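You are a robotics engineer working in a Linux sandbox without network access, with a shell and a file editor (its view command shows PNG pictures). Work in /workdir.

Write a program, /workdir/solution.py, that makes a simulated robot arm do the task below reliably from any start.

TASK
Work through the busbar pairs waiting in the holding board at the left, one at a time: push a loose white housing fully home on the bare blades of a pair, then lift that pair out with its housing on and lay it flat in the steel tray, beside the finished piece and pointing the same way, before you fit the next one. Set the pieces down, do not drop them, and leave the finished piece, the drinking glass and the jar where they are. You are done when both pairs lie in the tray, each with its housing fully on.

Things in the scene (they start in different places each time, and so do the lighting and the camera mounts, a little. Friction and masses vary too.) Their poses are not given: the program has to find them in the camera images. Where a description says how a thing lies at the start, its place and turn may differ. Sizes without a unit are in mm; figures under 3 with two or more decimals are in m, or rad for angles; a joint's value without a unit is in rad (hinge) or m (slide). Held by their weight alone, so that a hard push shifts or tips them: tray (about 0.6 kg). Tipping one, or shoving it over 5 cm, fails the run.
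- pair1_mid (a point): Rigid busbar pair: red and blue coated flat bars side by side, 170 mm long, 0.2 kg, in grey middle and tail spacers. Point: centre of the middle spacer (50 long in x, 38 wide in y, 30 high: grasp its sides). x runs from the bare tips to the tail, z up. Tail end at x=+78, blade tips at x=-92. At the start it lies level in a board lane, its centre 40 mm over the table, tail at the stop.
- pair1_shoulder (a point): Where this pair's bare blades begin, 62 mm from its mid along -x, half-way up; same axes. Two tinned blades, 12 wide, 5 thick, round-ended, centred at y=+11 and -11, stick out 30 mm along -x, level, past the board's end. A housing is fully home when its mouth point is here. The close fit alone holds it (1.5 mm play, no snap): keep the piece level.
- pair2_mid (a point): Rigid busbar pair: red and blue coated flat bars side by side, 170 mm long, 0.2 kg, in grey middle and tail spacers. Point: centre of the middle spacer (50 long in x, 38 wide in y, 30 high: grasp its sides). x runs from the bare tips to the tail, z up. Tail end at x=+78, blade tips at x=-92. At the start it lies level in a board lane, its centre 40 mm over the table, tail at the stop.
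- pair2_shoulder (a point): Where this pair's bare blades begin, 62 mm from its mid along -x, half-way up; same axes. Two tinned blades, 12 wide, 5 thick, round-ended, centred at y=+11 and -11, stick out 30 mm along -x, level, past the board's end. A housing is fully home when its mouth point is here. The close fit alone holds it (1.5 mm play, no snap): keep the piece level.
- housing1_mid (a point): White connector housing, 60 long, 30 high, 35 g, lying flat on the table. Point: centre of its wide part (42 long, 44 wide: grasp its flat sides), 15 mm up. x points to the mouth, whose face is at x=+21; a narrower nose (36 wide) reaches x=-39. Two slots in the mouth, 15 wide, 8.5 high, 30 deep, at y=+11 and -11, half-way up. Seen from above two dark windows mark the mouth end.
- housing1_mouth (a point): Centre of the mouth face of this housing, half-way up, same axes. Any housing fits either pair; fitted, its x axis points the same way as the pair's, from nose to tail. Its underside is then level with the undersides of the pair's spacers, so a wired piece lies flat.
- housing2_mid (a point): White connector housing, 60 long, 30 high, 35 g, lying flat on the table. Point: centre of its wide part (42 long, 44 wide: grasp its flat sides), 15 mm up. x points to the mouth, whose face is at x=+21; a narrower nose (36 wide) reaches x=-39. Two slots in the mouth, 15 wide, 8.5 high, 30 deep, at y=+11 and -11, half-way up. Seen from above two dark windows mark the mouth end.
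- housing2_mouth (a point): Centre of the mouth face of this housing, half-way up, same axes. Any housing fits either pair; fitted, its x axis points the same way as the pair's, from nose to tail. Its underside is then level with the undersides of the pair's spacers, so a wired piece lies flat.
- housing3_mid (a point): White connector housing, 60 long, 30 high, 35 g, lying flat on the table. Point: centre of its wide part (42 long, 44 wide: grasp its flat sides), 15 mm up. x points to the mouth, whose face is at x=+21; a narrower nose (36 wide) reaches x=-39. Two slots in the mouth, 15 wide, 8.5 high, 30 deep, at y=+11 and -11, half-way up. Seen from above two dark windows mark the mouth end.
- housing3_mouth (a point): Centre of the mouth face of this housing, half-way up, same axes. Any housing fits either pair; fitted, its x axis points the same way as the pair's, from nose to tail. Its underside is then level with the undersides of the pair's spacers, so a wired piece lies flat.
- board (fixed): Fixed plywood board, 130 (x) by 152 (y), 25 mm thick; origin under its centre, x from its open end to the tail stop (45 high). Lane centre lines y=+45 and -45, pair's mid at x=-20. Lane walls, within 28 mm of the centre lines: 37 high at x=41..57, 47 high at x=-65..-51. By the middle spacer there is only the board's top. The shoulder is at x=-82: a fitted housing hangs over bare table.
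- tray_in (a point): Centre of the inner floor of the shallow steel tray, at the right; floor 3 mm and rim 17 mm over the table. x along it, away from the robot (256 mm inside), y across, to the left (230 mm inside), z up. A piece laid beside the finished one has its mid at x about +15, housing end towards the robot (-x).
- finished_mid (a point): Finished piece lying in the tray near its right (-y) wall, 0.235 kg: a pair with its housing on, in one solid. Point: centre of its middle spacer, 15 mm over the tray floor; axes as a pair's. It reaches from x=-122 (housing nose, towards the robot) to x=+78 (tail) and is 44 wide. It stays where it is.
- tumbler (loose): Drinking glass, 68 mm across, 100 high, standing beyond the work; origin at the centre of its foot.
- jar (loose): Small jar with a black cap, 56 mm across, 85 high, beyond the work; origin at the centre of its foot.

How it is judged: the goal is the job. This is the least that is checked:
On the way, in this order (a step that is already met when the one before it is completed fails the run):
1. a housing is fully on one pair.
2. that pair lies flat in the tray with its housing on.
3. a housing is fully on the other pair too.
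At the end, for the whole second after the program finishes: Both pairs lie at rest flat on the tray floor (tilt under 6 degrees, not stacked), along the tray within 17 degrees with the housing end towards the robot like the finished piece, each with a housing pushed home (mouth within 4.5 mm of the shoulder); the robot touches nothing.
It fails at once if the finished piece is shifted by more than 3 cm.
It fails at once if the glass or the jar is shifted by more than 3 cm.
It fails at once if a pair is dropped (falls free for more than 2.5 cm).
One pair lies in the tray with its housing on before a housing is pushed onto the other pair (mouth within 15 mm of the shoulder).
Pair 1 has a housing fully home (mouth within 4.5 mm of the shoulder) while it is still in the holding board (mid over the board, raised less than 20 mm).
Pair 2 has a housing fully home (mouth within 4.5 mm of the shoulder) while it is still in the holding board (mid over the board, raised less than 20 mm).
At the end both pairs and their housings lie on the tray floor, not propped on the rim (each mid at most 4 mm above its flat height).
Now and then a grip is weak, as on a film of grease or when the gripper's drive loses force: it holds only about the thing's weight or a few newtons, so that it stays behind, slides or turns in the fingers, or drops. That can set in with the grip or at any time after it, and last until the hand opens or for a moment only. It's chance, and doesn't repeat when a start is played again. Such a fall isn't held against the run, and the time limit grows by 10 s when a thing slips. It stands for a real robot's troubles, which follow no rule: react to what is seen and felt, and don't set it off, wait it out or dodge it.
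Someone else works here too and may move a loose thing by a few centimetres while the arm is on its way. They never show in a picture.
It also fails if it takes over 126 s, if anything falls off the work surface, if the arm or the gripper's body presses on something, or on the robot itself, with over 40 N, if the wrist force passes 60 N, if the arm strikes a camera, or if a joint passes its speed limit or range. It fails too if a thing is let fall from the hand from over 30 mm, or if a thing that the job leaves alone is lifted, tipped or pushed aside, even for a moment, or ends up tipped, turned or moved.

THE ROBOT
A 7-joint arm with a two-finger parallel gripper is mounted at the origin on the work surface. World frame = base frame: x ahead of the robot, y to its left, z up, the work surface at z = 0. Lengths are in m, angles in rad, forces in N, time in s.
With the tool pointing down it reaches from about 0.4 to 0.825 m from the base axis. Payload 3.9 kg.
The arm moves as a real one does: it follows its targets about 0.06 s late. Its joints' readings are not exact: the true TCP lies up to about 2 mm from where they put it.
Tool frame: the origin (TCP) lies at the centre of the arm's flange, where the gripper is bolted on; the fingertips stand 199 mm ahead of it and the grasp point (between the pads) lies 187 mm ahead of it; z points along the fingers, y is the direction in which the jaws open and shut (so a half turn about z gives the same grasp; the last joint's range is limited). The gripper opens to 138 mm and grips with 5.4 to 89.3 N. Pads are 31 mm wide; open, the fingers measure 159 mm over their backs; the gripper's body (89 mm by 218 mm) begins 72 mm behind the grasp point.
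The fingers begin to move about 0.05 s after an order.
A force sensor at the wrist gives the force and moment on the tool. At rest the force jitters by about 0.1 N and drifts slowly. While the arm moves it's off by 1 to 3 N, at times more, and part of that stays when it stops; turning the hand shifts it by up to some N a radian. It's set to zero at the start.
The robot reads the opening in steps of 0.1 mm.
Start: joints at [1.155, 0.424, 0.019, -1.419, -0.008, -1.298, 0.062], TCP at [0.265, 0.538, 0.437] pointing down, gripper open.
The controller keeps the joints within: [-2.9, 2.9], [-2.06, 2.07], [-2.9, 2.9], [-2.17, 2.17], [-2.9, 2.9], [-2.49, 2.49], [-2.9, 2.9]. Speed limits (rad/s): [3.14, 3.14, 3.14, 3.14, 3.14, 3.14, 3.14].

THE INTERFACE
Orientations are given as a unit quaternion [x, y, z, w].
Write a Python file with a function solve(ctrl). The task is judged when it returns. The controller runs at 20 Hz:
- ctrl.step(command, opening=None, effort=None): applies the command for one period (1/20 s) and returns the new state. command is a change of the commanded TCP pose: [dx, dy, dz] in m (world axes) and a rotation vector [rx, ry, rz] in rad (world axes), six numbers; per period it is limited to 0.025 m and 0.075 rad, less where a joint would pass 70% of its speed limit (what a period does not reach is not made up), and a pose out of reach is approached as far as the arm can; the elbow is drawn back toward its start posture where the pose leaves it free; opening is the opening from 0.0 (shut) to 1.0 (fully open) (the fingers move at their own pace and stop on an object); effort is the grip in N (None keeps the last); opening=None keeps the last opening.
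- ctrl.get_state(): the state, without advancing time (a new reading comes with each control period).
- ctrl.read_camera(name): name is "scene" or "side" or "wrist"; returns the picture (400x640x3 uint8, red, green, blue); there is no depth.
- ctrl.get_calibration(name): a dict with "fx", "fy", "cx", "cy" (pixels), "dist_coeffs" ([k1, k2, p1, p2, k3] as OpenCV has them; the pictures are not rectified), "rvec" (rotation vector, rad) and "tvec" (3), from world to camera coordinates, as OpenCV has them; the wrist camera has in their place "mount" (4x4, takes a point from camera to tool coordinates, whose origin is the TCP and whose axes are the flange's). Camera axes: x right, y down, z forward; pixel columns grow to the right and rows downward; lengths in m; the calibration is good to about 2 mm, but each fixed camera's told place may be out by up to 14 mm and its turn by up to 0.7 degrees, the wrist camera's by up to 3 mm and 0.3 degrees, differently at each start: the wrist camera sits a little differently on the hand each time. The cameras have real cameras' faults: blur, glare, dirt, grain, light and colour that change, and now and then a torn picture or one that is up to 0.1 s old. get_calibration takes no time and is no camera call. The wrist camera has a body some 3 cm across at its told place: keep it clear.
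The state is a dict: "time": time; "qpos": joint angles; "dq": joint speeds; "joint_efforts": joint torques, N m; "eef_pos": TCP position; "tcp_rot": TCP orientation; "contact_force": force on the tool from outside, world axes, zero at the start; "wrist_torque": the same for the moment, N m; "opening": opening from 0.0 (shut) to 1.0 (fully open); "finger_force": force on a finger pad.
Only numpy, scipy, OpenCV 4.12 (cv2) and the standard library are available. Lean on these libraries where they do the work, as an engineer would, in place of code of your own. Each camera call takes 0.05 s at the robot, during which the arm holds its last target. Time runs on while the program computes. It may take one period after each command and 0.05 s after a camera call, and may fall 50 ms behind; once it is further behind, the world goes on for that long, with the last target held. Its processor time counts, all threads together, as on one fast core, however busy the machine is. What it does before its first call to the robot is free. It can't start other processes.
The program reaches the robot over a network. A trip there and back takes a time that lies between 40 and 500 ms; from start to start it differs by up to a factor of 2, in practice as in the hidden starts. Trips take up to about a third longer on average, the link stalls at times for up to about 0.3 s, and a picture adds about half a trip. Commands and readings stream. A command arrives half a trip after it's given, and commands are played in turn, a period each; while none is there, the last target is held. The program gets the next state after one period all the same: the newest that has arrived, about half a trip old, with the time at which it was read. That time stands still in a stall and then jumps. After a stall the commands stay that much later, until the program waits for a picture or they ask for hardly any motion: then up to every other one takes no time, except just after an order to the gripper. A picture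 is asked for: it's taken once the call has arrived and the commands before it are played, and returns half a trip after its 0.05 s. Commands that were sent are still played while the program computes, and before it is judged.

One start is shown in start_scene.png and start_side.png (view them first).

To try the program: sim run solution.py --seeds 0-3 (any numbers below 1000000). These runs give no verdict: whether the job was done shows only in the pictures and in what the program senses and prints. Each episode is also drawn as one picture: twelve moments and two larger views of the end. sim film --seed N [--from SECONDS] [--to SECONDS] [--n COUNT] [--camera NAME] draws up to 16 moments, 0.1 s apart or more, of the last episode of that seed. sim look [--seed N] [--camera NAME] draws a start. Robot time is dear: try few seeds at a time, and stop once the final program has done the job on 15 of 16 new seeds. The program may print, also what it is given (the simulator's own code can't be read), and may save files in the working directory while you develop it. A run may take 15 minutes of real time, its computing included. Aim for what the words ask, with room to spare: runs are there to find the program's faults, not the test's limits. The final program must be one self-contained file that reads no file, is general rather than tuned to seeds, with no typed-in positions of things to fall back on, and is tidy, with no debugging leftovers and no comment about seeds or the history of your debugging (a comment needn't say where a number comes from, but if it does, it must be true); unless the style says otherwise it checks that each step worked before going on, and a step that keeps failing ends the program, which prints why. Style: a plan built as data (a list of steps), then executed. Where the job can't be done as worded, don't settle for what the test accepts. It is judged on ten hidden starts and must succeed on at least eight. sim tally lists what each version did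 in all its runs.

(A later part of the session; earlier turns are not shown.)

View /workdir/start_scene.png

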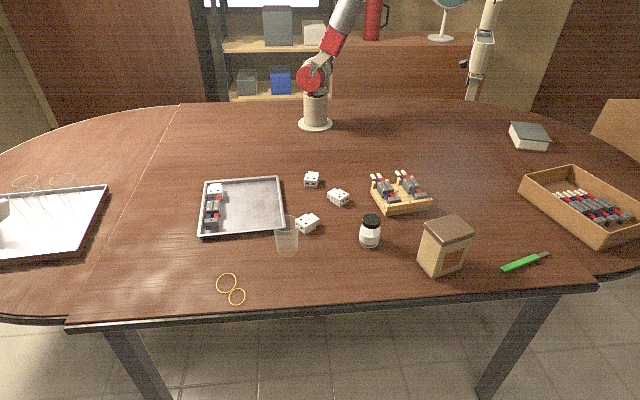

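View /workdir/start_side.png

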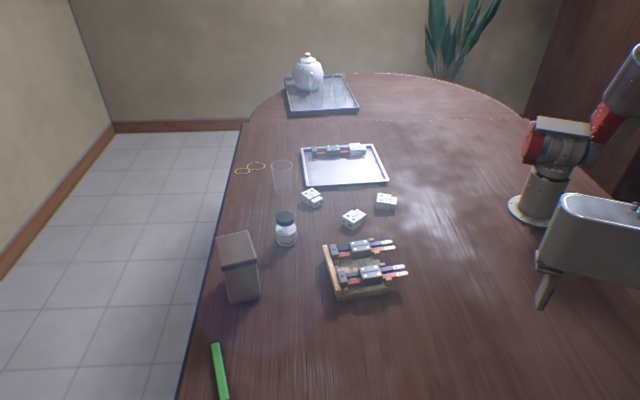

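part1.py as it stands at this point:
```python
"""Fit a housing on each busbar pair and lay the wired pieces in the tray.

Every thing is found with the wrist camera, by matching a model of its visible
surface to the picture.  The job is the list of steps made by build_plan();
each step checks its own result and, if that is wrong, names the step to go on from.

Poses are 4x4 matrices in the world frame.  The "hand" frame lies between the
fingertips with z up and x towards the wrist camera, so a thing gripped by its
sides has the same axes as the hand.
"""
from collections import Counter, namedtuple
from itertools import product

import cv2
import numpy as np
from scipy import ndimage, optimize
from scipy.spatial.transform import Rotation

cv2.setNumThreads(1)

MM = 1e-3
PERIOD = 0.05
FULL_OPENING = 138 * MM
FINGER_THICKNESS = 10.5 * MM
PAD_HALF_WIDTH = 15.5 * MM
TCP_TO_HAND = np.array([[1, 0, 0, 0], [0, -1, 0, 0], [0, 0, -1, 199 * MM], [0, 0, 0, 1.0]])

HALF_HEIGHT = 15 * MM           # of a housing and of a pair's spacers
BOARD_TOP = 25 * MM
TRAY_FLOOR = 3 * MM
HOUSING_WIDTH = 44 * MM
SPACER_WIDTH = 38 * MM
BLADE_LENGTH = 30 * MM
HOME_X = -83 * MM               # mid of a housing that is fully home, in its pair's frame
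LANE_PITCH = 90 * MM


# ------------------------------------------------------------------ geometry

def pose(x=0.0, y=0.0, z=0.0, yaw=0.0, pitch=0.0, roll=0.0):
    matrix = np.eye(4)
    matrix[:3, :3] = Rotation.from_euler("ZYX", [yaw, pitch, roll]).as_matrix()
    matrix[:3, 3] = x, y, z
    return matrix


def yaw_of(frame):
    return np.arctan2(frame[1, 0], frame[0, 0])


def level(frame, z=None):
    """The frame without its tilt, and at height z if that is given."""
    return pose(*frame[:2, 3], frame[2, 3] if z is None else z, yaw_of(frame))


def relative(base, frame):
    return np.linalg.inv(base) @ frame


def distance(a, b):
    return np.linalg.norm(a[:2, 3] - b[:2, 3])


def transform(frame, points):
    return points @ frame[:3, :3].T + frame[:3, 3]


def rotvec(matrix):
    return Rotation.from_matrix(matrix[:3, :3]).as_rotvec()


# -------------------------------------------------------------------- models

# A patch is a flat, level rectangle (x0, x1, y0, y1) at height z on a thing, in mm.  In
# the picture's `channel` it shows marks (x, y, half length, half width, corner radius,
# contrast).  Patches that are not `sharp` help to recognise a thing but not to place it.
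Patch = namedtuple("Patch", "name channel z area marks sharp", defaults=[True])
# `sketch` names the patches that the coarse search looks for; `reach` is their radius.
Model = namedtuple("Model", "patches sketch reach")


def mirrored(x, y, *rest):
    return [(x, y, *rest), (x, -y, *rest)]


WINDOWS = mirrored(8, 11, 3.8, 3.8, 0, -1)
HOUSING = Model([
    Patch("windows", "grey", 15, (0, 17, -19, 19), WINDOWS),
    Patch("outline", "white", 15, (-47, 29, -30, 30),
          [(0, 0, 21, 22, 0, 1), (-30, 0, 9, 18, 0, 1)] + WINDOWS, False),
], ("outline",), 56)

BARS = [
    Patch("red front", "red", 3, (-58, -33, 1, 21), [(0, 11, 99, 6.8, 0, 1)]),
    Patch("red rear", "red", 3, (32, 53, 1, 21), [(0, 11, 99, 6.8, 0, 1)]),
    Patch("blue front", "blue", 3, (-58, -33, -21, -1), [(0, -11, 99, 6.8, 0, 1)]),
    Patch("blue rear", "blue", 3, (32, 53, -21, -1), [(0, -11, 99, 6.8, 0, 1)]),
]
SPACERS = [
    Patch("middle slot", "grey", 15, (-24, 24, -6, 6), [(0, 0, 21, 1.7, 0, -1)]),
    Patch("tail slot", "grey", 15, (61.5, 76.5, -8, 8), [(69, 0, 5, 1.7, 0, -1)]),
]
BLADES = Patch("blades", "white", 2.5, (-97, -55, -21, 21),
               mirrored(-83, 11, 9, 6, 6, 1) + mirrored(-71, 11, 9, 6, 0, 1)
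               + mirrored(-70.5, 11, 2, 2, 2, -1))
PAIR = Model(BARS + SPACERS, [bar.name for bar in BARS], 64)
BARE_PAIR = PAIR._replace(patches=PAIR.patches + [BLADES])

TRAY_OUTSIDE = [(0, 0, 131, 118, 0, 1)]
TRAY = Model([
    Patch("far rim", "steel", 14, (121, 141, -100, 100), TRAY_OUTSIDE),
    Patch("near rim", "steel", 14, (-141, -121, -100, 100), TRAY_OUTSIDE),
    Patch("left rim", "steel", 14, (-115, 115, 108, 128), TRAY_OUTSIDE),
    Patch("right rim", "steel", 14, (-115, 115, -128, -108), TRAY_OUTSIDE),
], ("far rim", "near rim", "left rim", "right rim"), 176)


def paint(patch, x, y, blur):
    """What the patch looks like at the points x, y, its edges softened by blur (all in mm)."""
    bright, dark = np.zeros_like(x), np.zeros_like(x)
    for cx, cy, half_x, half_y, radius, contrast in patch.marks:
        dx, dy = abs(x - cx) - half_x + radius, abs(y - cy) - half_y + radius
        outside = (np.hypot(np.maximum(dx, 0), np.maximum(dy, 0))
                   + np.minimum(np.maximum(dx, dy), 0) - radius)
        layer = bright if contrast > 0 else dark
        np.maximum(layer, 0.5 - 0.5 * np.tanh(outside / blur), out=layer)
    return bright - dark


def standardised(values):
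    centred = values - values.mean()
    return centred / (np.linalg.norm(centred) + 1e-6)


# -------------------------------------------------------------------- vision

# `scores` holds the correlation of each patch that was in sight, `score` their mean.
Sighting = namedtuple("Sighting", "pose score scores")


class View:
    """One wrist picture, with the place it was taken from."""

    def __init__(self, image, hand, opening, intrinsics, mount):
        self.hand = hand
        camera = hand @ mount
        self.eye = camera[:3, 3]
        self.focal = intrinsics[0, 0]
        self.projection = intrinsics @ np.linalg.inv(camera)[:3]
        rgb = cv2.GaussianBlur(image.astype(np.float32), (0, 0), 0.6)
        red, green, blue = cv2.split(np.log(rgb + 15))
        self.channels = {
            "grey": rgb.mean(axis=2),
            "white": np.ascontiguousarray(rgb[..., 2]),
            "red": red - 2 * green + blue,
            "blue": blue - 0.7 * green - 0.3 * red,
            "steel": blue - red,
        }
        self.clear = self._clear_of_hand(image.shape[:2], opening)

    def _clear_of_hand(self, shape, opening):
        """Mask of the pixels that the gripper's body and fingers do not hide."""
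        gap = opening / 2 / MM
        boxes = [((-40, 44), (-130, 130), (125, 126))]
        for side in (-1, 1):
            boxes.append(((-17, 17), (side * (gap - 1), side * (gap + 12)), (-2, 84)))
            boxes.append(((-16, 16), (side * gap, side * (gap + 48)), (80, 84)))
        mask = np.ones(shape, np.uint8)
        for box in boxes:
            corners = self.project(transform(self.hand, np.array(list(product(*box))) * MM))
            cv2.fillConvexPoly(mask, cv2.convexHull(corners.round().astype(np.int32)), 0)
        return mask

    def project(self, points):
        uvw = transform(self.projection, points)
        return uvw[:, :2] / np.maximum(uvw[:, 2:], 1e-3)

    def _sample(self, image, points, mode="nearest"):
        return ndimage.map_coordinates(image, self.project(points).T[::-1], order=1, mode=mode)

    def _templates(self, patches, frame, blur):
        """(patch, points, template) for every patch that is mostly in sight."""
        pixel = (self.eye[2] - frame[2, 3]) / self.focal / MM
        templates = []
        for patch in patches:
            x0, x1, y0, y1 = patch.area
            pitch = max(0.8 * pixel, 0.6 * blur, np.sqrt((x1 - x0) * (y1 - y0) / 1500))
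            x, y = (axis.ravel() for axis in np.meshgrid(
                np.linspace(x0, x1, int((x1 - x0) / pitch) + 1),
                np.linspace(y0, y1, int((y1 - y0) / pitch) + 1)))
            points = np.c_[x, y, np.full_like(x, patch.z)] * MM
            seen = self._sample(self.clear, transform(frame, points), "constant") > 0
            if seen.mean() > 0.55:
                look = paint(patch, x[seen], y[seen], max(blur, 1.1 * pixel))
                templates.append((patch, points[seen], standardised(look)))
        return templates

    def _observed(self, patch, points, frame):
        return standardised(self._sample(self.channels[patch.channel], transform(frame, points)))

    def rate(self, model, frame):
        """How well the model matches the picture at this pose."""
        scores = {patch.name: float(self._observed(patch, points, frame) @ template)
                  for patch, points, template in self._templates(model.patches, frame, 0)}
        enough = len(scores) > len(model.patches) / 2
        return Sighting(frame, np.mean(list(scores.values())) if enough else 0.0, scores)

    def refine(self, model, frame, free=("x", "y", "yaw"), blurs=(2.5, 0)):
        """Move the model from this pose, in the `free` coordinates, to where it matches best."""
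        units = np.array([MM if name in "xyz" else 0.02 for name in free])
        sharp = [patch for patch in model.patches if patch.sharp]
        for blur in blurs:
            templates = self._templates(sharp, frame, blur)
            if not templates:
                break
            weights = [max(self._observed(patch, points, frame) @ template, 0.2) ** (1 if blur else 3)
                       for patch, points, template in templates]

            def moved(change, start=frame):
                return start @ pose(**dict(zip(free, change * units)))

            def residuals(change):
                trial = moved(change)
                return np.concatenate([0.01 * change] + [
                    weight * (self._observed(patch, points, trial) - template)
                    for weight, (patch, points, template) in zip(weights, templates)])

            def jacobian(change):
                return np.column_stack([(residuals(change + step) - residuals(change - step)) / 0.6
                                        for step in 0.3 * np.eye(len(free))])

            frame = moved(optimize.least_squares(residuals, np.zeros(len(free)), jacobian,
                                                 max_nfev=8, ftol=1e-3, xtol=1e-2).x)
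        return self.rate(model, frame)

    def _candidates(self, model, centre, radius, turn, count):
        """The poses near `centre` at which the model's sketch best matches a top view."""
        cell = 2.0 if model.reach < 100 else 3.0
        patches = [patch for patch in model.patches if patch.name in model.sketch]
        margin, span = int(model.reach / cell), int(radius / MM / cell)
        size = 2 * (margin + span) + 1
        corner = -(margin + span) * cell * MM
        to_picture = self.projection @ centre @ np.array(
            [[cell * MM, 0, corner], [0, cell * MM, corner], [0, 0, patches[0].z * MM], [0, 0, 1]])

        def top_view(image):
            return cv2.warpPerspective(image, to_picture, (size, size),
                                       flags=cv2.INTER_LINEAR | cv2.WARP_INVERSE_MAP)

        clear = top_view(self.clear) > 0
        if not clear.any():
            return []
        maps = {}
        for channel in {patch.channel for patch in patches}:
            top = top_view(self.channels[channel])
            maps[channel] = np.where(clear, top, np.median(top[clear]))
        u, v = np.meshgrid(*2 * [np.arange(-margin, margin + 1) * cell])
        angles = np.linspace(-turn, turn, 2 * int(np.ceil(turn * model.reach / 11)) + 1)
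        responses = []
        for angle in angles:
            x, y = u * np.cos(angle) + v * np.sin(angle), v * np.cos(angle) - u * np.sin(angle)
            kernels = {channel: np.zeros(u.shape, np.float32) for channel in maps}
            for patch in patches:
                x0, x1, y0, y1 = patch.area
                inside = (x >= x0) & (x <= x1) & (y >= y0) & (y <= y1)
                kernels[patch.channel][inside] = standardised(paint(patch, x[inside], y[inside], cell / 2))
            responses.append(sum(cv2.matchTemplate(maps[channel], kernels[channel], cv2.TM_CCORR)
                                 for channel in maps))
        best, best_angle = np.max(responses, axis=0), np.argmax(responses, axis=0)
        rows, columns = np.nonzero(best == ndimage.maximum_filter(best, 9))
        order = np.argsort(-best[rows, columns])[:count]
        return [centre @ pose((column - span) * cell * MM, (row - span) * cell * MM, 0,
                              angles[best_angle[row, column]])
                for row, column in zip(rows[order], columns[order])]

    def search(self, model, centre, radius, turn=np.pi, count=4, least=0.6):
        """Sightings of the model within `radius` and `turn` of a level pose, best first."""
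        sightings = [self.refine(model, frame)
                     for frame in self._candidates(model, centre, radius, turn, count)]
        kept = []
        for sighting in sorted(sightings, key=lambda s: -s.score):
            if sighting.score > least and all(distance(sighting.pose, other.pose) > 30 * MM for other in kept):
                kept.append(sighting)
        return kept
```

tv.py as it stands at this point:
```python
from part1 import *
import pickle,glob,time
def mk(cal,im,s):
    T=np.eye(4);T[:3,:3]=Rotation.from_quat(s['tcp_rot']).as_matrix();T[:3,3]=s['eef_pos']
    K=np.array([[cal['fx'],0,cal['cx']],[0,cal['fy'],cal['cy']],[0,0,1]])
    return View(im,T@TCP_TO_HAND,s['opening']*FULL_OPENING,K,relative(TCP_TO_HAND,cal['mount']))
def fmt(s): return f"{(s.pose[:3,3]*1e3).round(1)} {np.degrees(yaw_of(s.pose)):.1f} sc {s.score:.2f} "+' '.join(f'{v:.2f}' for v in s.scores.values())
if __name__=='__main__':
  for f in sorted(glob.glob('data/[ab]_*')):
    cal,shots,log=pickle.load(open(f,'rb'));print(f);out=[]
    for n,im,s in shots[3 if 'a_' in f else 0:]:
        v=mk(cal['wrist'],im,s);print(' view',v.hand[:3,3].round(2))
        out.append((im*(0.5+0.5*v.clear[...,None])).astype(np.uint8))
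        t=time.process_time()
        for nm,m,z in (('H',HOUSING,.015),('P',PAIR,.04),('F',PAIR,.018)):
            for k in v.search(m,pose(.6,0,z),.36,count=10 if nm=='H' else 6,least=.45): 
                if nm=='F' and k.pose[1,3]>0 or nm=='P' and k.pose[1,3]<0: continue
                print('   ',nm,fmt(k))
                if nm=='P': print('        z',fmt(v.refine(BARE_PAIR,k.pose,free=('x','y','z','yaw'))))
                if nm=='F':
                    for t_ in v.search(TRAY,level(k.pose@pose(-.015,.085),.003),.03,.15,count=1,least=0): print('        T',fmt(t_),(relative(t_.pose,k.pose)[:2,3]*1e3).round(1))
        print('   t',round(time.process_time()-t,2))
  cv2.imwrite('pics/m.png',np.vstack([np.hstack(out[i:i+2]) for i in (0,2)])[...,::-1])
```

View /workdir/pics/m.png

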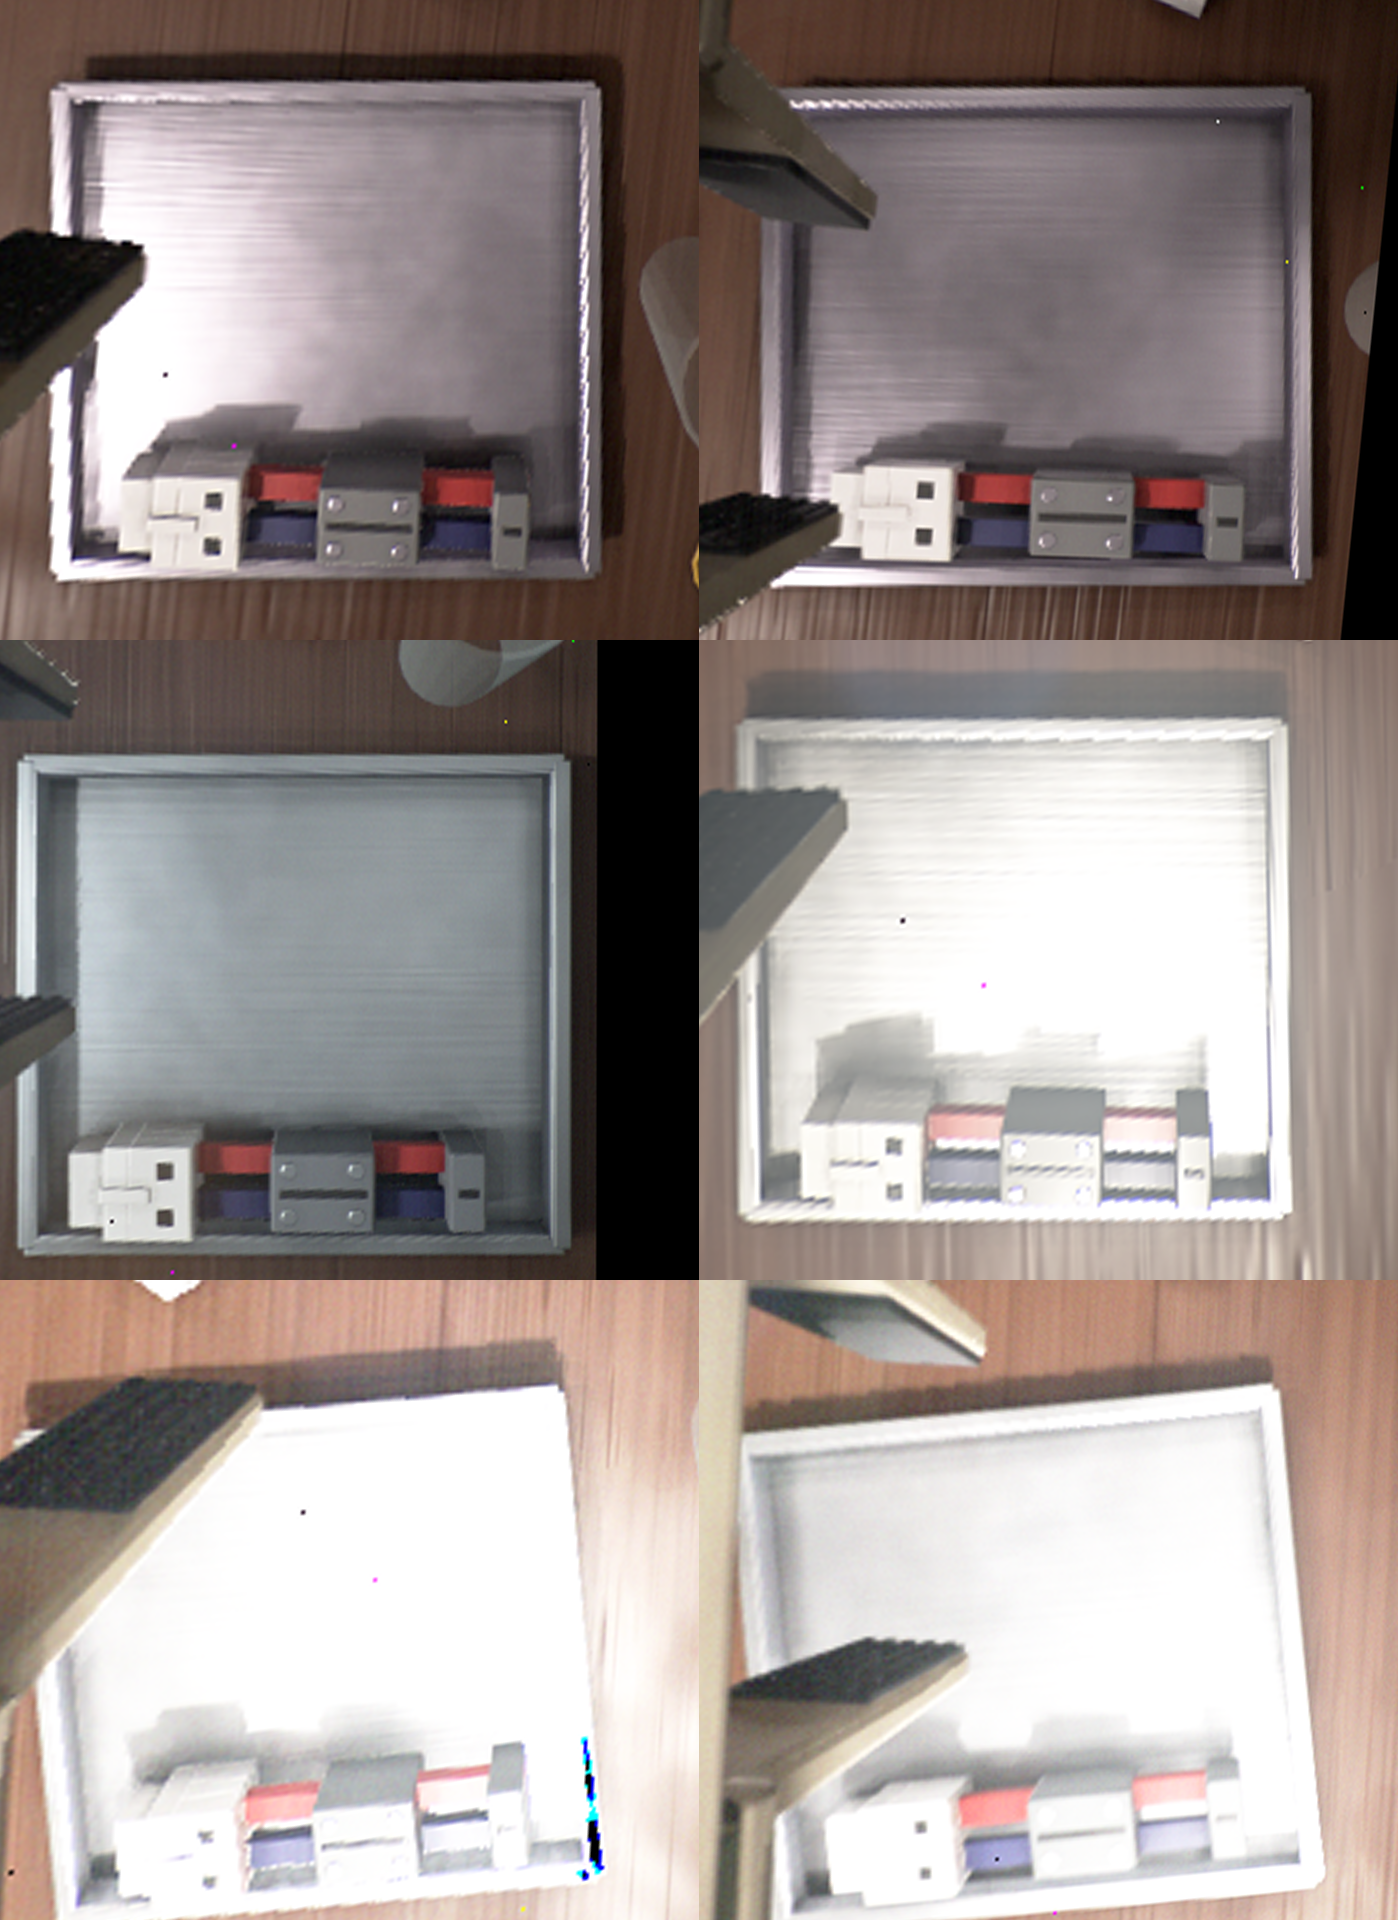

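```bash
cd /workdir; python3 - <<'E'
s=open('part1.py').read()
a=s.index("TRAY_OUTSIDE =");b=s.index("def paint")
s=s[:a]+'''TRAY_OUTSIDE = [(0, 0, 137, 124, 0, 1)]
TRAY = Model([
    Patch("far rim", "white", 14, (129, 145, -110, 110), TRAY_OUTSIDE),
    Patch("near rim", "white", 14, (-145, -129, -110, 110), TRAY_OUTSIDE),
    Patch("left rim", "white", 14, (-120, 120, 116, 132), TRAY_OUTSIDE),
    Patch("right rim", "white", 14, (-120, 120, -132, -116), TRAY_OUTSIDE),
], ("far rim", "near rim", "left rim", "right rim"), 184)

# Outlines (x0, x1, y0, y1) in mm, for keeping the fingers clear.
HOUSING_FOOTPRINT = (-39, 21, -22, 22)
LANE_FOOTPRINT = (-92, 85, -31, 31)
TRAY_FOOTPRINT = (-137, 137, -124, 124)


'''+s[b:]
s=s.replace('''            "steel": blue - red,\n''','')
s=s.replace('''        for blur in blurs:
            templates = self._templates(sharp, frame, blur)
            if not templates:
                break
''','''        for blur in blurs:
            templates = self._templates(sharp, frame, blur)
            if not templates:
                break
            if blur:
                # Bars look the same all along, so the place along x has false optima.
                frame = max((frame @ pose(shift * MM) for shift in range(-8, 9, 2)),
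                            key=lambda trial: sum(self._observed(patch, points, trial) @ template
                                                  for patch, points, template in templates))
''')
s=s.replace("blurs=(2.5, 0)","blurs=(2.0, 0)")
s=s.replace('''        for sighting in sorted(sightings, key=lambda s: -s.score):
            if sighting.score > least and all(distance(sighting.pose, other.pose) > 30 * MM for other in kept):
                kept.append(sighting)
''','''        for sighting in sorted(sightings, key=lambda s: -s.score):
            offsets = [abs(relative(other.pose, sighting.pose)[:2, 3]) for other in kept]
            overlaps = any(x < 0.8 * model.length * MM and y < 30 * MM for x, y in offsets)
            if sighting.score > least and not overlaps:
                kept.append(sighting)
''')
s=s.replace('"patches sketch reach"','"patches sketch reach length"').replace('("outline",), 56)','("outline",), 56, 50)').replace('BARS], 64)','BARS], 64, 170)').replace('"right rim"), 184)','"right rim"), 184, 274)')
open('part1.py','w').write(s)
E
cat > part2.py <<'E'


# ----------------------------------------------------------------------- arm

def coordinates(frame):
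    return np.r_[frame[:3, 3], yaw_of(frame)]


class Arm:
    """Moves the level hand and takes pictures.

    The controller takes changes only, so their sum is kept here; `offsets` collects
    what the readings at rest differ from that sum by.
    """

    def __init__(self, ctrl):
        self.ctrl = ctrl
        calibration = ctrl.get_calibration("wrist")
        self.intrinsics = np.array([[calibration["fx"], 0, calibration["cx"]],
                                    [0, calibration["fy"], calibration["cy"]], [0, 0, 1]])
        self.mount = relative(TCP_TO_HAND, np.asarray(calibration["mount"]))
        self.state = ctrl.get_state()
        self.sent = coordinates(self.hand)
        self.offsets = []
        self.offset = np.zeros(4)
        self.fingers = (1.0, None)

    @property
    def hand(self):
        """The hand's pose as last read."""
        tcp = np.eye(4)
        tcp[:3, :3] = Rotation.from_quat(self.state["tcp_rot"]).as_matrix()
        tcp[:3, 3] = self.state["eef_pos"]
        return tcp @ TCP_TO_HAND

    @property
    def target(self):
        """The pose that the hand has been sent to."""
        return pose(*(self.sent + self.offset))

    @property
    def opening(self):
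        return self.state["opening"] * FULL_OPENING

    @property
    def force(self):
        return np.array(self.state["contact_force"])

    def set_fingers(self, opening, effort=None):
        self.fingers = (opening / FULL_OPENING, effort)

    def _step(self, change):
        self.sent = self.sent + change
        self.state = self.ctrl.step([*change[:3], 0.0, 0.0, change[3]], *self.fingers)

    def hold(self, seconds):
        for _ in range(round(seconds / PERIOD)):
            self._step(np.zeros(4))

    def settle(self, tolerance=0.7 * MM, patience=1.6, stop=None):
        """Wait until the readings stay at the target; False if `stop` came true first."""
        near = 0
        for _ in range(round(patience / PERIOD)):
            self._step(np.zeros(4))
            if stop and stop():
                return False
            near = near + 1 if np.linalg.norm((self.hand - self.target)[:3, 3]) < tolerance else 0
            if near == 3:
                break
        return True

    def _follow(self, path, stop):
        for point in path:
            self._step(point - self.offset - self.sent)
            if stop and stop():
                return False
        return True

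    def move(self, *waypoints, speed=0.42, acceleration=1.0, stop=None):
        """Go smoothly by the waypoints; False if `stop` came true on the way."""
        points = np.array([self.sent + self.offset] + [coordinates(frame) for frame in waypoints])
        lengths = np.linalg.norm(np.diff(points, axis=0) * [1, 1, 1, 0.35], axis=1) + 1e-9
        along = np.r_[0, np.cumsum(lengths)]
        ramp = min(speed / acceleration, np.sqrt(along[-1] / acceleration))
        ramp = max(round(ramp / PERIOD), 2)
        count = max(int(np.ceil(along[-1] / speed / PERIOD)), ramp)
        progress = np.cumsum(np.convolve(np.ones(count) / count, np.ones(ramp) / ramp))
        path = np.column_stack([np.interp(progress * along[-1], along, axis) for axis in points.T])
        path = np.vstack([points[[0, 0]], path, points[[-1, -1, -1]]])
        return self._follow(ndimage.uniform_filter1d(path, 4, axis=0, mode="nearest")[1:], stop)

    def feed(self, legs, stop):
        """Go slowly through (pose, speed) legs without a halt, and wait for the readings of the end."""
        path = [self.sent + self.offset]
        for frame, speed in legs:
            end = coordinates(frame)
            count = max(round(np.linalg.norm((end - path[-1])[:3]) / speed / PERIOD), 1)
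            path.extend(np.linspace(path[-1], end, count + 1)[1:])
        return self._follow(path[1:], stop) and self.settle(1.5 * MM, 0.8, stop)

    def guard(self, limit):
        """A stop condition: the wrist force has changed by `limit` newtons, twice running."""
        rest, changes = self.force, [0.0]

        def exceeded():
            changes.append(np.linalg.norm(self.force - rest))
            return min(changes[-2:]) > limit
        return exceeded

    def relax(self):
        """Take the target back to where the hand is, so that it stops pressing."""
        self.move(level(self.hand), acceleration=4.0)

    def look(self, pause=0.25):
        self.hold(pause)
        image = self.ctrl.read_camera("wrist")
        self.state = self.ctrl.get_state()
        self.offsets.append(coordinates(self.hand) - self.sent)
        self.offset = np.median(self.offsets, axis=0)
        return View(image, self.hand, self.opening, self.intrinsics, self.mount)


# ------------------------------------------------------------------- the job

# Viewpoints from which the camera covers the arm's reach.
OVERVIEWS = [pose(0.56, 0.0, 0.26), pose(0.50, 0.08, 0.28), pose(0.52, -0.10, 0.28)]
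TRAVEL_Z = 75 * MM              # fingertips pass over the board and all that lies flat
# The fingertips stay this far over a thing's underside.  That keeps the gripper's body,
# 84 mm above them, higher than the drinking glass.
HOUSING_GRIP_Z = 18 * MM
PAIR_GRIP_Z = 15 * MM
HOUSING_GRIP_X = -2 * MM
PAIR_GRIP_X = -7 * MM           # near the wired piece's centre of mass, clear of the lane walls
HOUSING_EFFORT = 35.0
PAIR_EFFORT = 50.0
RUN_UP = 18 * MM                # lets the joints' friction work itself out before the blades enter
HEIGHT_TRIALS = np.array([0, 1.6, -1.6, 3.0, -3.0]) * MM
GAP_LIMIT = 2.5 * MM
TRAY_PLACES = [pose(15 * MM, -15 * MM, HALF_HEIGHT), pose(15 * MM, 57 * MM, HALF_HEIGHT)]


class Setback(Exception):
    """A step did not work; the plan goes on from the step named `resume`."""

    def __init__(self, reason, resume):
        super().__init__(reason)
        self.resume = resume


class Piece:
    """What is known of one pair and of the housing meant for it."""

    def __init__(self, name, place):
        self.name = name
        self.place = place          # its goal, in the tray's frame
        self.pair = None
        self.housing = None
        self.held = None            # pose, in the hand's frame, of the part being gripped
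        self.lost = False
        self.blocked = 0

    @property
    def gap(self):
        """From the housing's mouth to the shoulder."""
        return HOME_X - relative(self.pair, self.housing)[0, 3]


def clearance(points, frame, footprint):
    """Least distance from the points to a footprint."""
    x, y, _ = transform(np.linalg.inv(frame), points).T / MM
    x0, x1, y0, y1 = footprint
    return np.hypot(np.clip(x, x0, x1) - x, np.clip(y, y0, y1) - y).min() * MM


class Cell:
    """The robot, what it knows of the scene, and the steps of the job."""

    def __init__(self, ctrl):
        self.arm = Arm(ctrl)
        self.pieces = [Piece(f"pair {number}", place) for number, place in enumerate(TRAY_PLACES, 1)]
        self.tray = None
        self.housings = []
        self.calibrated = set()

    # ---- helpers

    def travel(self, goal, height=TRAVEL_Z, **options):
        """Go up to `height`, across, and down to the goal."""
        start = self.arm.target
        return self.arm.move(level(start, max(start[2, 3], height)),
                             level(goal, max(goal[2, 3], height)), goal, **options)

    def release(self, width):
        self.arm.set_fingers(width + 14 * MM)
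        self.arm.hold(0.4)

    def holds(self, width):
        return abs(self.arm.opening - width) < 2.5 * MM

    def grip(self, hand, width, effort, resume):
        """Go down to `hand` and close on a thing of this width; returns a picture of it."""
        arm = self.arm
        guard = arm.guard(14)
        if not (arm.move(hand, speed=0.08, stop=guard) and arm.settle(2 * MM, 0.8, guard)):
            arm.move(level(arm.hand, hand[2, 3] + 35 * MM), acceleration=3.0)
            raise Setback("a finger met something on the way down", resume)
        arm.set_fingers(0, effort)
        view = arm.look(0.5)
        if not self.holds(width):
            opening = arm.opening
            self.release(width + 10 * MM)
            raise Setback(f"the fingers closed to {opening / MM:.0f} mm", resume)
        return view

    def set_down(self, hand, width):
        """Lower the held thing until the hand is at `hand` or it bears on something, and let go."""
        arm = self.arm
        guard = arm.guard(12)
        if not arm.feed([(hand @ pose(z=14 * MM), 0.07), (hand @ pose(z=-1 * MM), 0.025)], guard):
            arm.relax()
        self.release(width)

    def other_pieces(self, piece):
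        return [other for other in self.pieces if other is not piece]

    def loose_housings(self, view, centre, radius, count):
        """The housings in view that are on the table and not part of a piece."""
        def loose(frame):
            in_tray = clearance(frame[None, :3, 3], self.tray, TRAY_FOOTPRINT) == 0
            return not in_tray and all(distance(frame, piece.pair @ pose(HOME_X)) > 25 * MM
                                       for piece in self.pieces)
        return [sighting.pose for sighting in view.search(HOUSING, level(centre, HALF_HEIGHT), radius,
                                                          count=count, least=0.75)
                if loose(sighting.pose)]

    def finger_room(self, housing):
        """Free space beside fingers that just touch this housing."""
        fingers = transform(housing, np.array(list(product(
            np.linspace(-PAD_HALF_WIDTH, PAD_HALF_WIDTH, 5) + HOUSING_GRIP_X,
            np.array([-1, 1]) * (HOUSING_WIDTH / 2 + FINGER_THICKNESS), [0]))))
        obstacles = [(other, HOUSING_FOOTPRINT) for other in self.housings if distance(other, housing) > 25 * MM]
        obstacles += [(piece.pair, LANE_FOOTPRINT) for piece in self.pieces]
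        return min(clearance(fingers, *obstacle) for obstacle in obstacles)

    def see_held_housing(self, view, piece):
        """Where the housing is seen in the hand, or None; its height is taken from the grip."""
        sighting = view.refine(HOUSING, view.hand @ piece.held)
        return relative(view.hand, sighting.pose) if sighting.scores.get("windows", 0) > 0.8 else None

    def put_housing_back(self, piece, reason):
        """Lay a housing that has shifted in the fingers on the table, to be gripped afresh."""
        if self.arm.opening > 20 * MM:
            away = level(piece.pair @ pose(HOME_X - BLADE_LENGTH - RUN_UP - 10 * MM), self.arm.target[2, 3])
            self.arm.move(away, speed=0.1)
            self.set_down(level(away, HOUSING_GRIP_Z + MM), max(self.arm.opening, HOUSING_WIDTH))
            self.housings.append(level(away, HALF_HEIGHT))
        else:
            self.housings = []
        raise Setback(reason, "pick housing")

    def see_piece(self, piece):
        """Look at a piece from above and update its poses; False if the pair is not there."""
        self.arm.set_fingers(SPACER_WIDTH + 26 * MM)
        self.travel(level(piece.pair @ pose(-60 * MM), piece.pair[2, 3] + 45 * MM))
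        view = self.arm.look(0.4)
        found = view.search(PAIR, level(piece.pair), 30 * MM, 0.4, count=2, least=0.5)
        if not found:
            return False
        sighting = found[0]
        if sighting.score < 0.85:
            tilted = view.refine(PAIR, sighting.pose, ("x", "y", "z", "yaw", "pitch", "roll"), (3.0, 1.5, 0))
            sighting = tilted if tilted.score > sighting.score + 0.08 else sighting
        if sighting.score < 0.65:
            return False
        piece.pair = sighting.pose
        fitted = view.search(HOUSING, piece.pair @ pose(HOME_X - 12 * MM), 20 * MM, 0.1, count=2, least=0.6)
        piece.housing = fitted[0].pose if fitted else None
        print(f"  piece {fmt(sighting)} | housing {fmt(fitted[0]) if fitted else None} gap {piece.gap*1e3 if fitted else 0:.1f}")  #DBG
        return True

    def is_seated(self, piece):
        return piece.housing is not None and piece.gap < GAP_LIMIT

    def is_laid(self, piece):
        error = relative(self.tray @ piece.place, piece.pair)
        return bool(np.all(abs(error[:3, 3]) < np.array([15, 14, 3]) * MM)
                    and abs(yaw_of(error)) < np.radians(8) and error[2, 2] > np.cos(np.radians(4)))

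    # ---- steps

    def survey(self, attempt):
        """Find the tray, the pairs and the loose housings."""
        self.travel(OVERVIEWS[attempt % len(OVERVIEWS)])
        view = self.arm.look(0.4)
        below = pose(view.eye[0] - 0.05, view.eye[1])
        trays = view.search(TRAY, level(below @ pose(y=-0.25), TRAY_FLOOR), 0.2, 0.6, count=2, least=0.6)
        if not trays:
            raise Setback("the tray is not in sight", "survey")
        self.tray = trays[0].pose
        pairs = view.search(PAIR, level(below @ pose(y=0.22), BOARD_TOP + HALF_HEIGHT), 0.2, 0.9,
                            count=6, least=0.55)
        print("  tray", fmt(trays[0]), [fmt(p) for p in pairs])  #DBG
        lanes = [(right.pose, left.pose) for right, left in product(pairs, pairs)
                 if distance(right.pose @ pose(y=LANE_PITCH), left.pose) < 12 * MM]
        if not lanes:
            raise Setback("two pairs side by side are not in sight", "survey")
        for piece, lane in zip(self.pieces, lanes[0]):
            piece.pair = lane
        self.housings = self.loose_housings(view, below, 0.24, 10)
        print("  housings", [fp(h) for h in self.housings])  #DBG

    def pick_housing(self, piece, attempt):
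        arm = self.arm
        if not self.housings:
            arm.set_fingers(FULL_OPENING)
            self.travel(OVERVIEWS[attempt % len(OVERVIEWS)])
            view = arm.look()
            self.housings = self.loose_housings(view, pose(view.eye[0] - 0.05, view.eye[1] + 0.05), 0.28, 12)
            if not self.housings:
                raise Setback("no loose housing is in sight", "pick housing")
        # The housing nearest the blades is the one most likely to be in the way there.
        approach = piece.pair @ pose(HOME_X - BLADE_LENGTH)
        housing = min(self.housings, key=lambda frame: distance(frame, approach)
                      + 30 * max(12 * MM - self.finger_room(frame), 0))
        for _ in range(3):
            arm.set_fingers(HOUSING_WIDTH + 2 * np.clip(0.6 * self.finger_room(housing), 5 * MM, 14 * MM))
            above = level(housing @ pose(HOUSING_GRIP_X), 60 * MM)
            self.travel(above, 60 * MM if distance(arm.target, above) < 50 * MM else TRAVEL_Z)
            view = arm.look(0.35)
            seen = self.loose_housings(view, housing, 70 * MM, 3)
            self.housings = seen + [old for old in self.housings if distance(old, housing) > 60 * MM
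                                    and all(distance(old, new) > 40 * MM for new in seen)]
            if not seen:
                raise Setback("the housing is no longer there", "pick housing")
            expected, housing = housing, min(seen, key=lambda frame: distance(frame, housing))
            print("  housing", fp(housing), "room", self.finger_room(housing))  #DBG
            if distance(housing, expected) < 10 * MM and abs(yaw_of(relative(expected, housing))) < 0.12:
                break
        hand = level(housing @ pose(HOUSING_GRIP_X), HOUSING_GRIP_Z)
        arm.move(level(hand, 42 * MM))
        view = self.grip(hand, HOUSING_WIDTH, HOUSING_EFFORT, "pick housing")
        piece.held = pose(-HOUSING_GRIP_X, 0, HALF_HEIGHT - view.hand[2, 3])
        held = self.see_held_housing(view, piece)
        print("  held", fp(held), "hand", fp(view.hand), "open", arm.opening, arm.state["finger_force"])  #DBG
        if held is None or abs(held[0, 3] + HOUSING_GRIP_X) > 5 * MM or abs(yaw_of(held)) > 0.06:
            self.release(HOUSING_WIDTH + 6 * MM)
            raise Setback("the housing is not square between the pads", "pick housing")
        # The pads centre the housing, so whatever it seems to be off by is the camera's error.
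        arm.mount = pose(y=-held[1, 3]) @ arm.mount
        piece.held[0, 3] = held[0, 3]
        self.housings = [other for other in self.housings if distance(other, housing) > 25 * MM]

    def hand_for(self, piece, gap):
        """The hand pose that holds the housing in line with the blades, `gap` short of home."""
        lift = HEIGHT_TRIALS[piece.blocked % len(HEIGHT_TRIALS)]
        return level(piece.pair @ pose(HOME_X - gap, 0, lift) @ np.linalg.inv(piece.held))

    def see_blades(self, piece):
        """Measure the pair with the housing in the hand, and check that the housing has not shifted."""
        for _ in range(2):
            view = self.arm.look(0.1)
            found = view.search(BARE_PAIR, level(piece.pair), 16 * MM, 0.08, count=1, least=0)
            held = self.see_held_housing(view, piece) if self.holds(HOUSING_WIDTH) else None
            print("  blades", fmt(found[0]) if found else None, "held", fp(held), "err", fp(relative(self.arm.target, view.hand)), self.arm.opening, self.arm.state["finger_force"])  #DBG
            if held is not None and found and found[0].score > 0.75:
                break
        if held is None or distance(held, piece.held) > 1.5 * MM:
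            self.put_housing_back(piece, "the housing has slipped in the fingers")
        if not found or found[0].score <= 0.75:
            raise Setback("the blades are not in sight", "line up")
        piece.pair = found[0].pose
        return view

    def line_up(self, piece, attempt):
        """Bring the housing in front of the blades."""
        arm = self.arm
        start = self.hand_for(piece, BLADE_LENGTH + RUN_UP)
        if distance(arm.target, start) > 15 * MM or attempt:
            height = HOUSING_GRIP_Z + 62 * MM
            self.travel(level(start, height), height, stop=lambda: arm.opening < 20 * MM)
            arm.hold(0.25)
            view = self.see_blades(piece)
            if "height" not in self.calibrated:
                self.calibrate_height(view, piece)
        for _ in range(3):
            arm.move(self.hand_for(piece, BLADE_LENGTH + RUN_UP), speed=0.1)
            arm.settle()
            self.see_blades(piece)
            error = relative(self.hand_for(piece, BLADE_LENGTH + RUN_UP), arm.target)
            if abs(error[1, 3]) < 1.2 * MM and abs(yaw_of(error)) < 0.012:
                return
        raise Setback("the housing does not come into line", "line up")

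    def calibrate_height(self, view, piece):
        """The pair's apparent length tells by how much the camera's told height is out."""
        sighting = view.refine(BARE_PAIR, piece.pair, ("x", "y", "z", "yaw"), (0, 0))
        error = sighting.pose[2, 3] - piece.pair[2, 3]
        print("  height error", error * 1e3, fmt(sighting))  #DBG
        if sighting.score > 0.85 and abs(error) < 6 * MM:
            self.arm.mount = pose(z=-error) @ self.arm.mount
            piece.pair = pose(z=-error) @ sighting.pose
            eye = self.arm.mount[:3, 3]
            piece.held[0, 3] += error * (eye[0] - piece.held[0, 3] - 8 * MM) / (eye[2] + error - piece.held[2, 3] - HALF_HEIGHT)
            self.calibrated.add("height")

    def push_on(self, piece, attempt):
        arm = self.arm
        legs = [(self.hand_for(piece, gap * MM), speed)
                for gap, speed in [(33, 0.025), (23, 0.012), (5, 0.03), (-1.5, 0.012)]]
        if not arm.feed(legs, arm.guard(12)):
            print("  guard", fp(relative(self.hand_for(piece, 0), arm.hand)), arm.force)  #DBG
            arm.relax()
        view = arm.look(0.1)
        found = view.search(PAIR, level(piece.pair), 10 * MM, 0.05, count=1, least=0.6)
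        piece.pair = found[0].pose if found else piece.pair
        seen = view.search(HOUSING, view.hand @ piece.held, 30 * MM, 0.1, count=2, least=0.6)
        piece.housing = seen[0].pose if seen else None
        print("  pushed", fmt(found[0]) if found else None, "|", fmt(seen[0]) if seen else None, "gap", piece.gap * 1e3 if seen else None, "held", fp(relative(view.hand, piece.housing)) if seen else None, arm.force, arm.opening)  #DBG
        if seen and piece.gap < BLADE_LENGTH / 2:
            self.release(HOUSING_WIDTH + 4 * MM)
            return
        arm.move(self.hand_for(piece, BLADE_LENGTH + RUN_UP), speed=0.06)
        piece.blocked += 1
        raise Setback("the blades did not enter the housing", "line up")

    def find_piece(self, piece, attempt):
        """See how the pair and its housing lie, searching around if it has been dropped."""
        arm = self.arm
        if piece.lost:
            arm.set_fingers(FULL_OPENING)
            self.travel(level(piece.pair @ pose(-0.05, 0.04 * attempt * (-1) ** attempt), 0.16))
            view = arm.look()
            known = [other.pair for other in self.other_pieces(piece)] + [self.tray @ pose(15 * MM, -87 * MM)]
            found = [sighting.pose for z in (HALF_HEIGHT, BOARD_TOP + HALF_HEIGHT)
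                     for sighting in view.search(PAIR, level(piece.pair, z), 0.15, 1.5, count=6, least=0.5)
                     if all(distance(sighting.pose, other) > 30 * MM for other in known)]
            if not found:
                raise Setback("the dropped pair is not in sight", "find piece")
            best = max((view.refine(PAIR, frame, ("x", "y", "z", "yaw", "pitch", "roll")) for frame in found),
                       key=lambda sighting: sighting.score)
            print("  lost piece", fmt(best))  #DBG
            piece.pair = best.pose
        piece.lost = not self.see_piece(piece)
        if piece.lost:
            raise Setback("the pair is not where it was", "find piece")
        if piece.housing is None or piece.gap > BLADE_LENGTH - 4 * MM:
            self.housings = []
            raise Setback("the housing is off the blades", "pick housing")

    def seat_housing(self, piece, attempt):
        """Grip a housing that is part of the way on, and push it home."""
        arm = self.arm
        gap = piece.gap
        hand = level(piece.pair @ pose(HOME_X - gap + HOUSING_GRIP_X, 0, HOUSING_GRIP_Z - HALF_HEIGHT))
        arm.set_fingers(HOUSING_WIDTH + 16 * MM)
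        arm.move(hand @ pose(z=25 * MM))
        self.grip(hand, HOUSING_WIDTH, HOUSING_EFFORT, "find piece")
        if not arm.feed([(hand @ pose(gap + 1.5 * MM), 0.015)], arm.guard(12)):
            arm.relax()
        self.release(HOUSING_WIDTH + 4 * MM)
        if not self.see_piece(piece) or not self.is_seated(piece):
            raise Setback("the housing is still not home", "find piece")

    def check_held_pair(self, view, piece):
        """Why the pair is not sitting in the hand as it was gripped, or None if it is."""
        if not self.holds(SPACER_WIDTH):
            return "the pair has slipped out of the fingers"
        sighting = view.refine(PAIR, view.hand @ piece.held, ("x", "y", "z", "yaw", "pitch"))
        shift = relative(piece.held, relative(view.hand, sighting.pose))
        print("  held pair", fmt(sighting), fp(shift), "pitch", np.degrees(rotvec(shift)[1]).round(1), self.arm.opening, self.arm.state["finger_force"], self.arm.force)  #DBG
        if sighting.score < 0.6 or np.linalg.norm(shift[:3, 3]) > 6 * MM or abs(rotvec(shift)[1]) > 0.1:
            return "the pair has shifted in the fingers"
        return None

    def lift_piece(self, piece, attempt):
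        arm = self.arm
        hand = level(piece.pair @ pose(PAIR_GRIP_X, 0, PAIR_GRIP_Z - HALF_HEIGHT))
        arm.move(hand @ pose(z=24 * MM))
        view = self.grip(hand, SPACER_WIDTH, PAIR_EFFORT, "find piece")
        piece.held = relative(view.hand, view.refine(PAIR, piece.pair).pose)
        print("  gripped", fp(piece.held), arm.force)  #DBG
        arm.move(level(hand, PAIR_GRIP_Z + 60 * MM), speed=0.1, acceleration=0.4)
        fault = self.check_held_pair(arm.look(), piece)
        if fault:
            if arm.opening > 20 * MM:
                self.set_down(hand, SPACER_WIDTH)
            raise Setback(fault, "find piece")

    def lay_piece(self, piece, attempt):
        """Carry the piece over its place in the tray and set it down."""
        arm = self.arm
        start = arm.target

        def hand_at_place():
            return level(self.tray @ piece.place @ np.linalg.inv(level(piece.held)))

        def dropped():
            return arm.opening < 20 * MM

        # The crossing is made on the robot's side of both ends, away from the glass and the jar.
        above = level(hand_at_place(), start[2, 3])
        near = min(start[0, 3], above[0, 3]) - 20 * MM
        route = [start @ pose(near - start[0, 3]), above @ pose(near - above[0, 3])]
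        if distance(start, above) < 0.1:
            route = []
        if arm.move(*route, above, speed=0.25, acceleration=0.6, stop=dropped):
            view = arm.look(0.35)
        if dropped():
            piece.pair, piece.lost = level(arm.hand, HALF_HEIGHT), True
            raise Setback("the pair has fallen out of the fingers", "find piece")
        self.check_held_pair(view, piece)
        trays = view.search(TRAY, self.tray, 45 * MM, 0.15, count=1, least=0.7)
        print("  tray", fmt(trays[0]) if trays else None, fp(self.tray))  #DBG
        if trays:
            self.tray = trays[0].pose
        arm.move(level(hand_at_place(), start[2, 3] - 10 * MM))
        self.set_down(hand_at_place(), SPACER_WIDTH)
        piece.pair = self.tray @ piece.place

    def check_piece(self, piece, attempt):
        piece.lost = not self.see_piece(piece)
        if piece.lost:
            raise Setback("the piece is not seen in the tray", "find piece")
        print("  in tray", fp(relative(self.tray, piece.pair)))  #DBG
        if not self.is_seated(piece):
            raise Setback("the housing has come loose", "find piece")
        if not self.is_laid(piece):
            raise Setback("the piece does not lie flat in its place", "find piece")


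# ------------------------------------------------------------------ the plan

# A step is left out when its `unless` is already true.
Step = namedtuple("Step", "name action piece unless", defaults=[None, None])
MAX_SETBACKS = 4


def build_plan(cell):
    plan = [Step("survey", cell.survey)]
    for piece in cell.pieces:
        plan += [
            Step("pick housing", cell.pick_housing, piece),
            Step("line up", cell.line_up, piece),
            Step("push on", cell.push_on, piece),
            Step("find piece", cell.find_piece, piece),
            Step("seat housing", cell.seat_housing, piece, unless=cell.is_seated),
            Step("lift piece", cell.lift_piece, piece, unless=cell.is_laid),
            Step("lay piece", cell.lay_piece, piece, unless=cell.is_laid),
            Step("check piece", cell.check_piece, piece),
        ]
    return plan


def execute(plan, arm):
    setbacks = Counter()
    index = 0
    while index < len(plan):
        step = plan[index]
        arguments = [step.piece] if step.piece else []
        label = f"{step.piece.name}: {step.name}" if step.piece else step.name
        try:
            if not (step.unless and step.unless(*arguments)):
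                print(f"{arm.state['time']:5.1f} s  {label}")
                step.action(*arguments, setbacks[index])
            index += 1
        except Setback as setback:
            setbacks[index] += 1
            if setbacks[index] > MAX_SETBACKS:
                print(f"Giving up: '{label}' keeps failing: {setback}.")
                return
            print(f"         {setback}; going on from '{setback.resume}'")
            index = next(number for number, other in enumerate(plan)
                         if other.name == setback.resume and other.piece is step.piece)
    print(f"{arm.state['time']:5.1f} s  done: both pieces lie in the tray")


def solve(ctrl):
    cell = Cell(ctrl)
    execute(build_plan(cell), cell.arm)
E
cat > dbg.py <<'E'


import pickle, traceback
def fp(p): return None if p is None else f"({p[0,3]*1e3:.1f} {p[1,3]*1e3:.1f} {p[2,3]*1e3:.1f} {np.degrees(yaw_of(p)):.1f}d)"
def fmt(s): return fp(s.pose)+f" sc {s.score:.2f} ["+' '.join(f'{v*100:.0f}' for v in s.scores.values())+"]"
class Rec:
    def __init__(s,c): s.c=c;s.log=[];s.shots=[];s.get_state=c.get_state;s.get_calibration=c.get_calibration
    def step(s,cmd,*a):
        st=s.c.step(cmd,*a);s.log.append((st,list(cmd),a));return st
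    def read_camera(s,n):
        im=s.c.read_camera(n);s.shots.append((n,im,s.c.get_state()));return im
_solve=solve
def solve(ctrl):
    np.set_printoptions(precision=2,suppress=True)
    r=Rec(ctrl);cal={n:ctrl.get_calibration(n) for n in ("scene","wrist")}
    try: _solve(r)
    except Exception: print(traceback.format_exc())
    finally:
        k=int(abs(cal['scene']['tvec'][0])*1e6);print("rec",k)
        pickle.dump((cal,r.shots,r.log),open(f"data/r_{k}.pkl",'wb'))
E
cat > mk.sh <<'E'
cat part1.py part2.py dbg.py > dev.py
cat part1.py part2.py | grep -v '#DBG' > solution.py
E
sh mk.sh
cat > tv2.py <<'E'
from tv import *
for f in sorted(glob.glob('data/[ab]_*')):
    cal,shots,log=pickle.load(open(f,'rb'));print(f)
    n,im,s=shots[3 if 'a_' in f else 0]
    v=mk(cal['wrist'],im,s);below=pose(v.eye[0]-.05,v.eye[1]);t=time.process_time()
    for k in v.search(TRAY, level(below @ pose(y=-0.25), TRAY_FLOOR), 0.2, 0.6, count=2, least=0.3):print(' T',fmt(k))
    for k in v.search(PAIR, level(below @ pose(y=0.22), .04), 0.2, 0.9,count=6, least=0.45):print(' P',fmt(k))
    print(time.process_time()-t)
E
OMP_NUM_THREADS=1 python3 tv2.py
```

```text
data/a_57057.pkl
 T [ 630.6 -197.1    3. ] 5.6 sc 0.90 0.94 0.98 0.95 0.72
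 P [571.  227.7  40. ] -5.2 sc 0.78 0.65 0.62 0.93 0.87 0.85 0.76
 P [578.  317.4  40. ] -6.6 sc 0.67 0.60 0.60 0.80 0.88 0.84 0.30
0.32327111999999997
data/a_73905.pkl
 T [ 585.6 -295.6    3. ] 8.1 sc 0.62 0.13 0.52 0.97 0.87
 P [552.4 224.   40. ] -13.6 sc 0.67 0.52 0.75 0.90 0.91 0.27
 P [570.3 312.1  40. ] -13.0 sc 0.64 0.64 0.68 0.79 0.89 0.69 0.18
0.3076039170000001
data/a_98753.pkl
 T [ 646.8 -292.2    3. ] -0.3 sc 0.83 0.91 0.86 0.95 0.60
 P [572.4 146.2  40. ] 14.7 sc 0.93 0.95 0.89 0.96 0.96 0.87
 P [549.3 233.6  40. ] 14.7 sc 0.92 0.94 0.95 0.95 0.86
0.26496521400000006
data/b_59689.pkl
 T [ 542.7 -264.5    3. ] -1.5 sc 0.93 0.96 0.91 0.92
 P [564. 174.  40.] -9.5 sc 0.89 0.90 0.81 0.87 0.95 0.92 0.89
 P [580.1 262.8  40. ] -9.8 sc 0.83 0.73 0.73 0.76 0.91 0.93 0.91
0.22963647600000003
```

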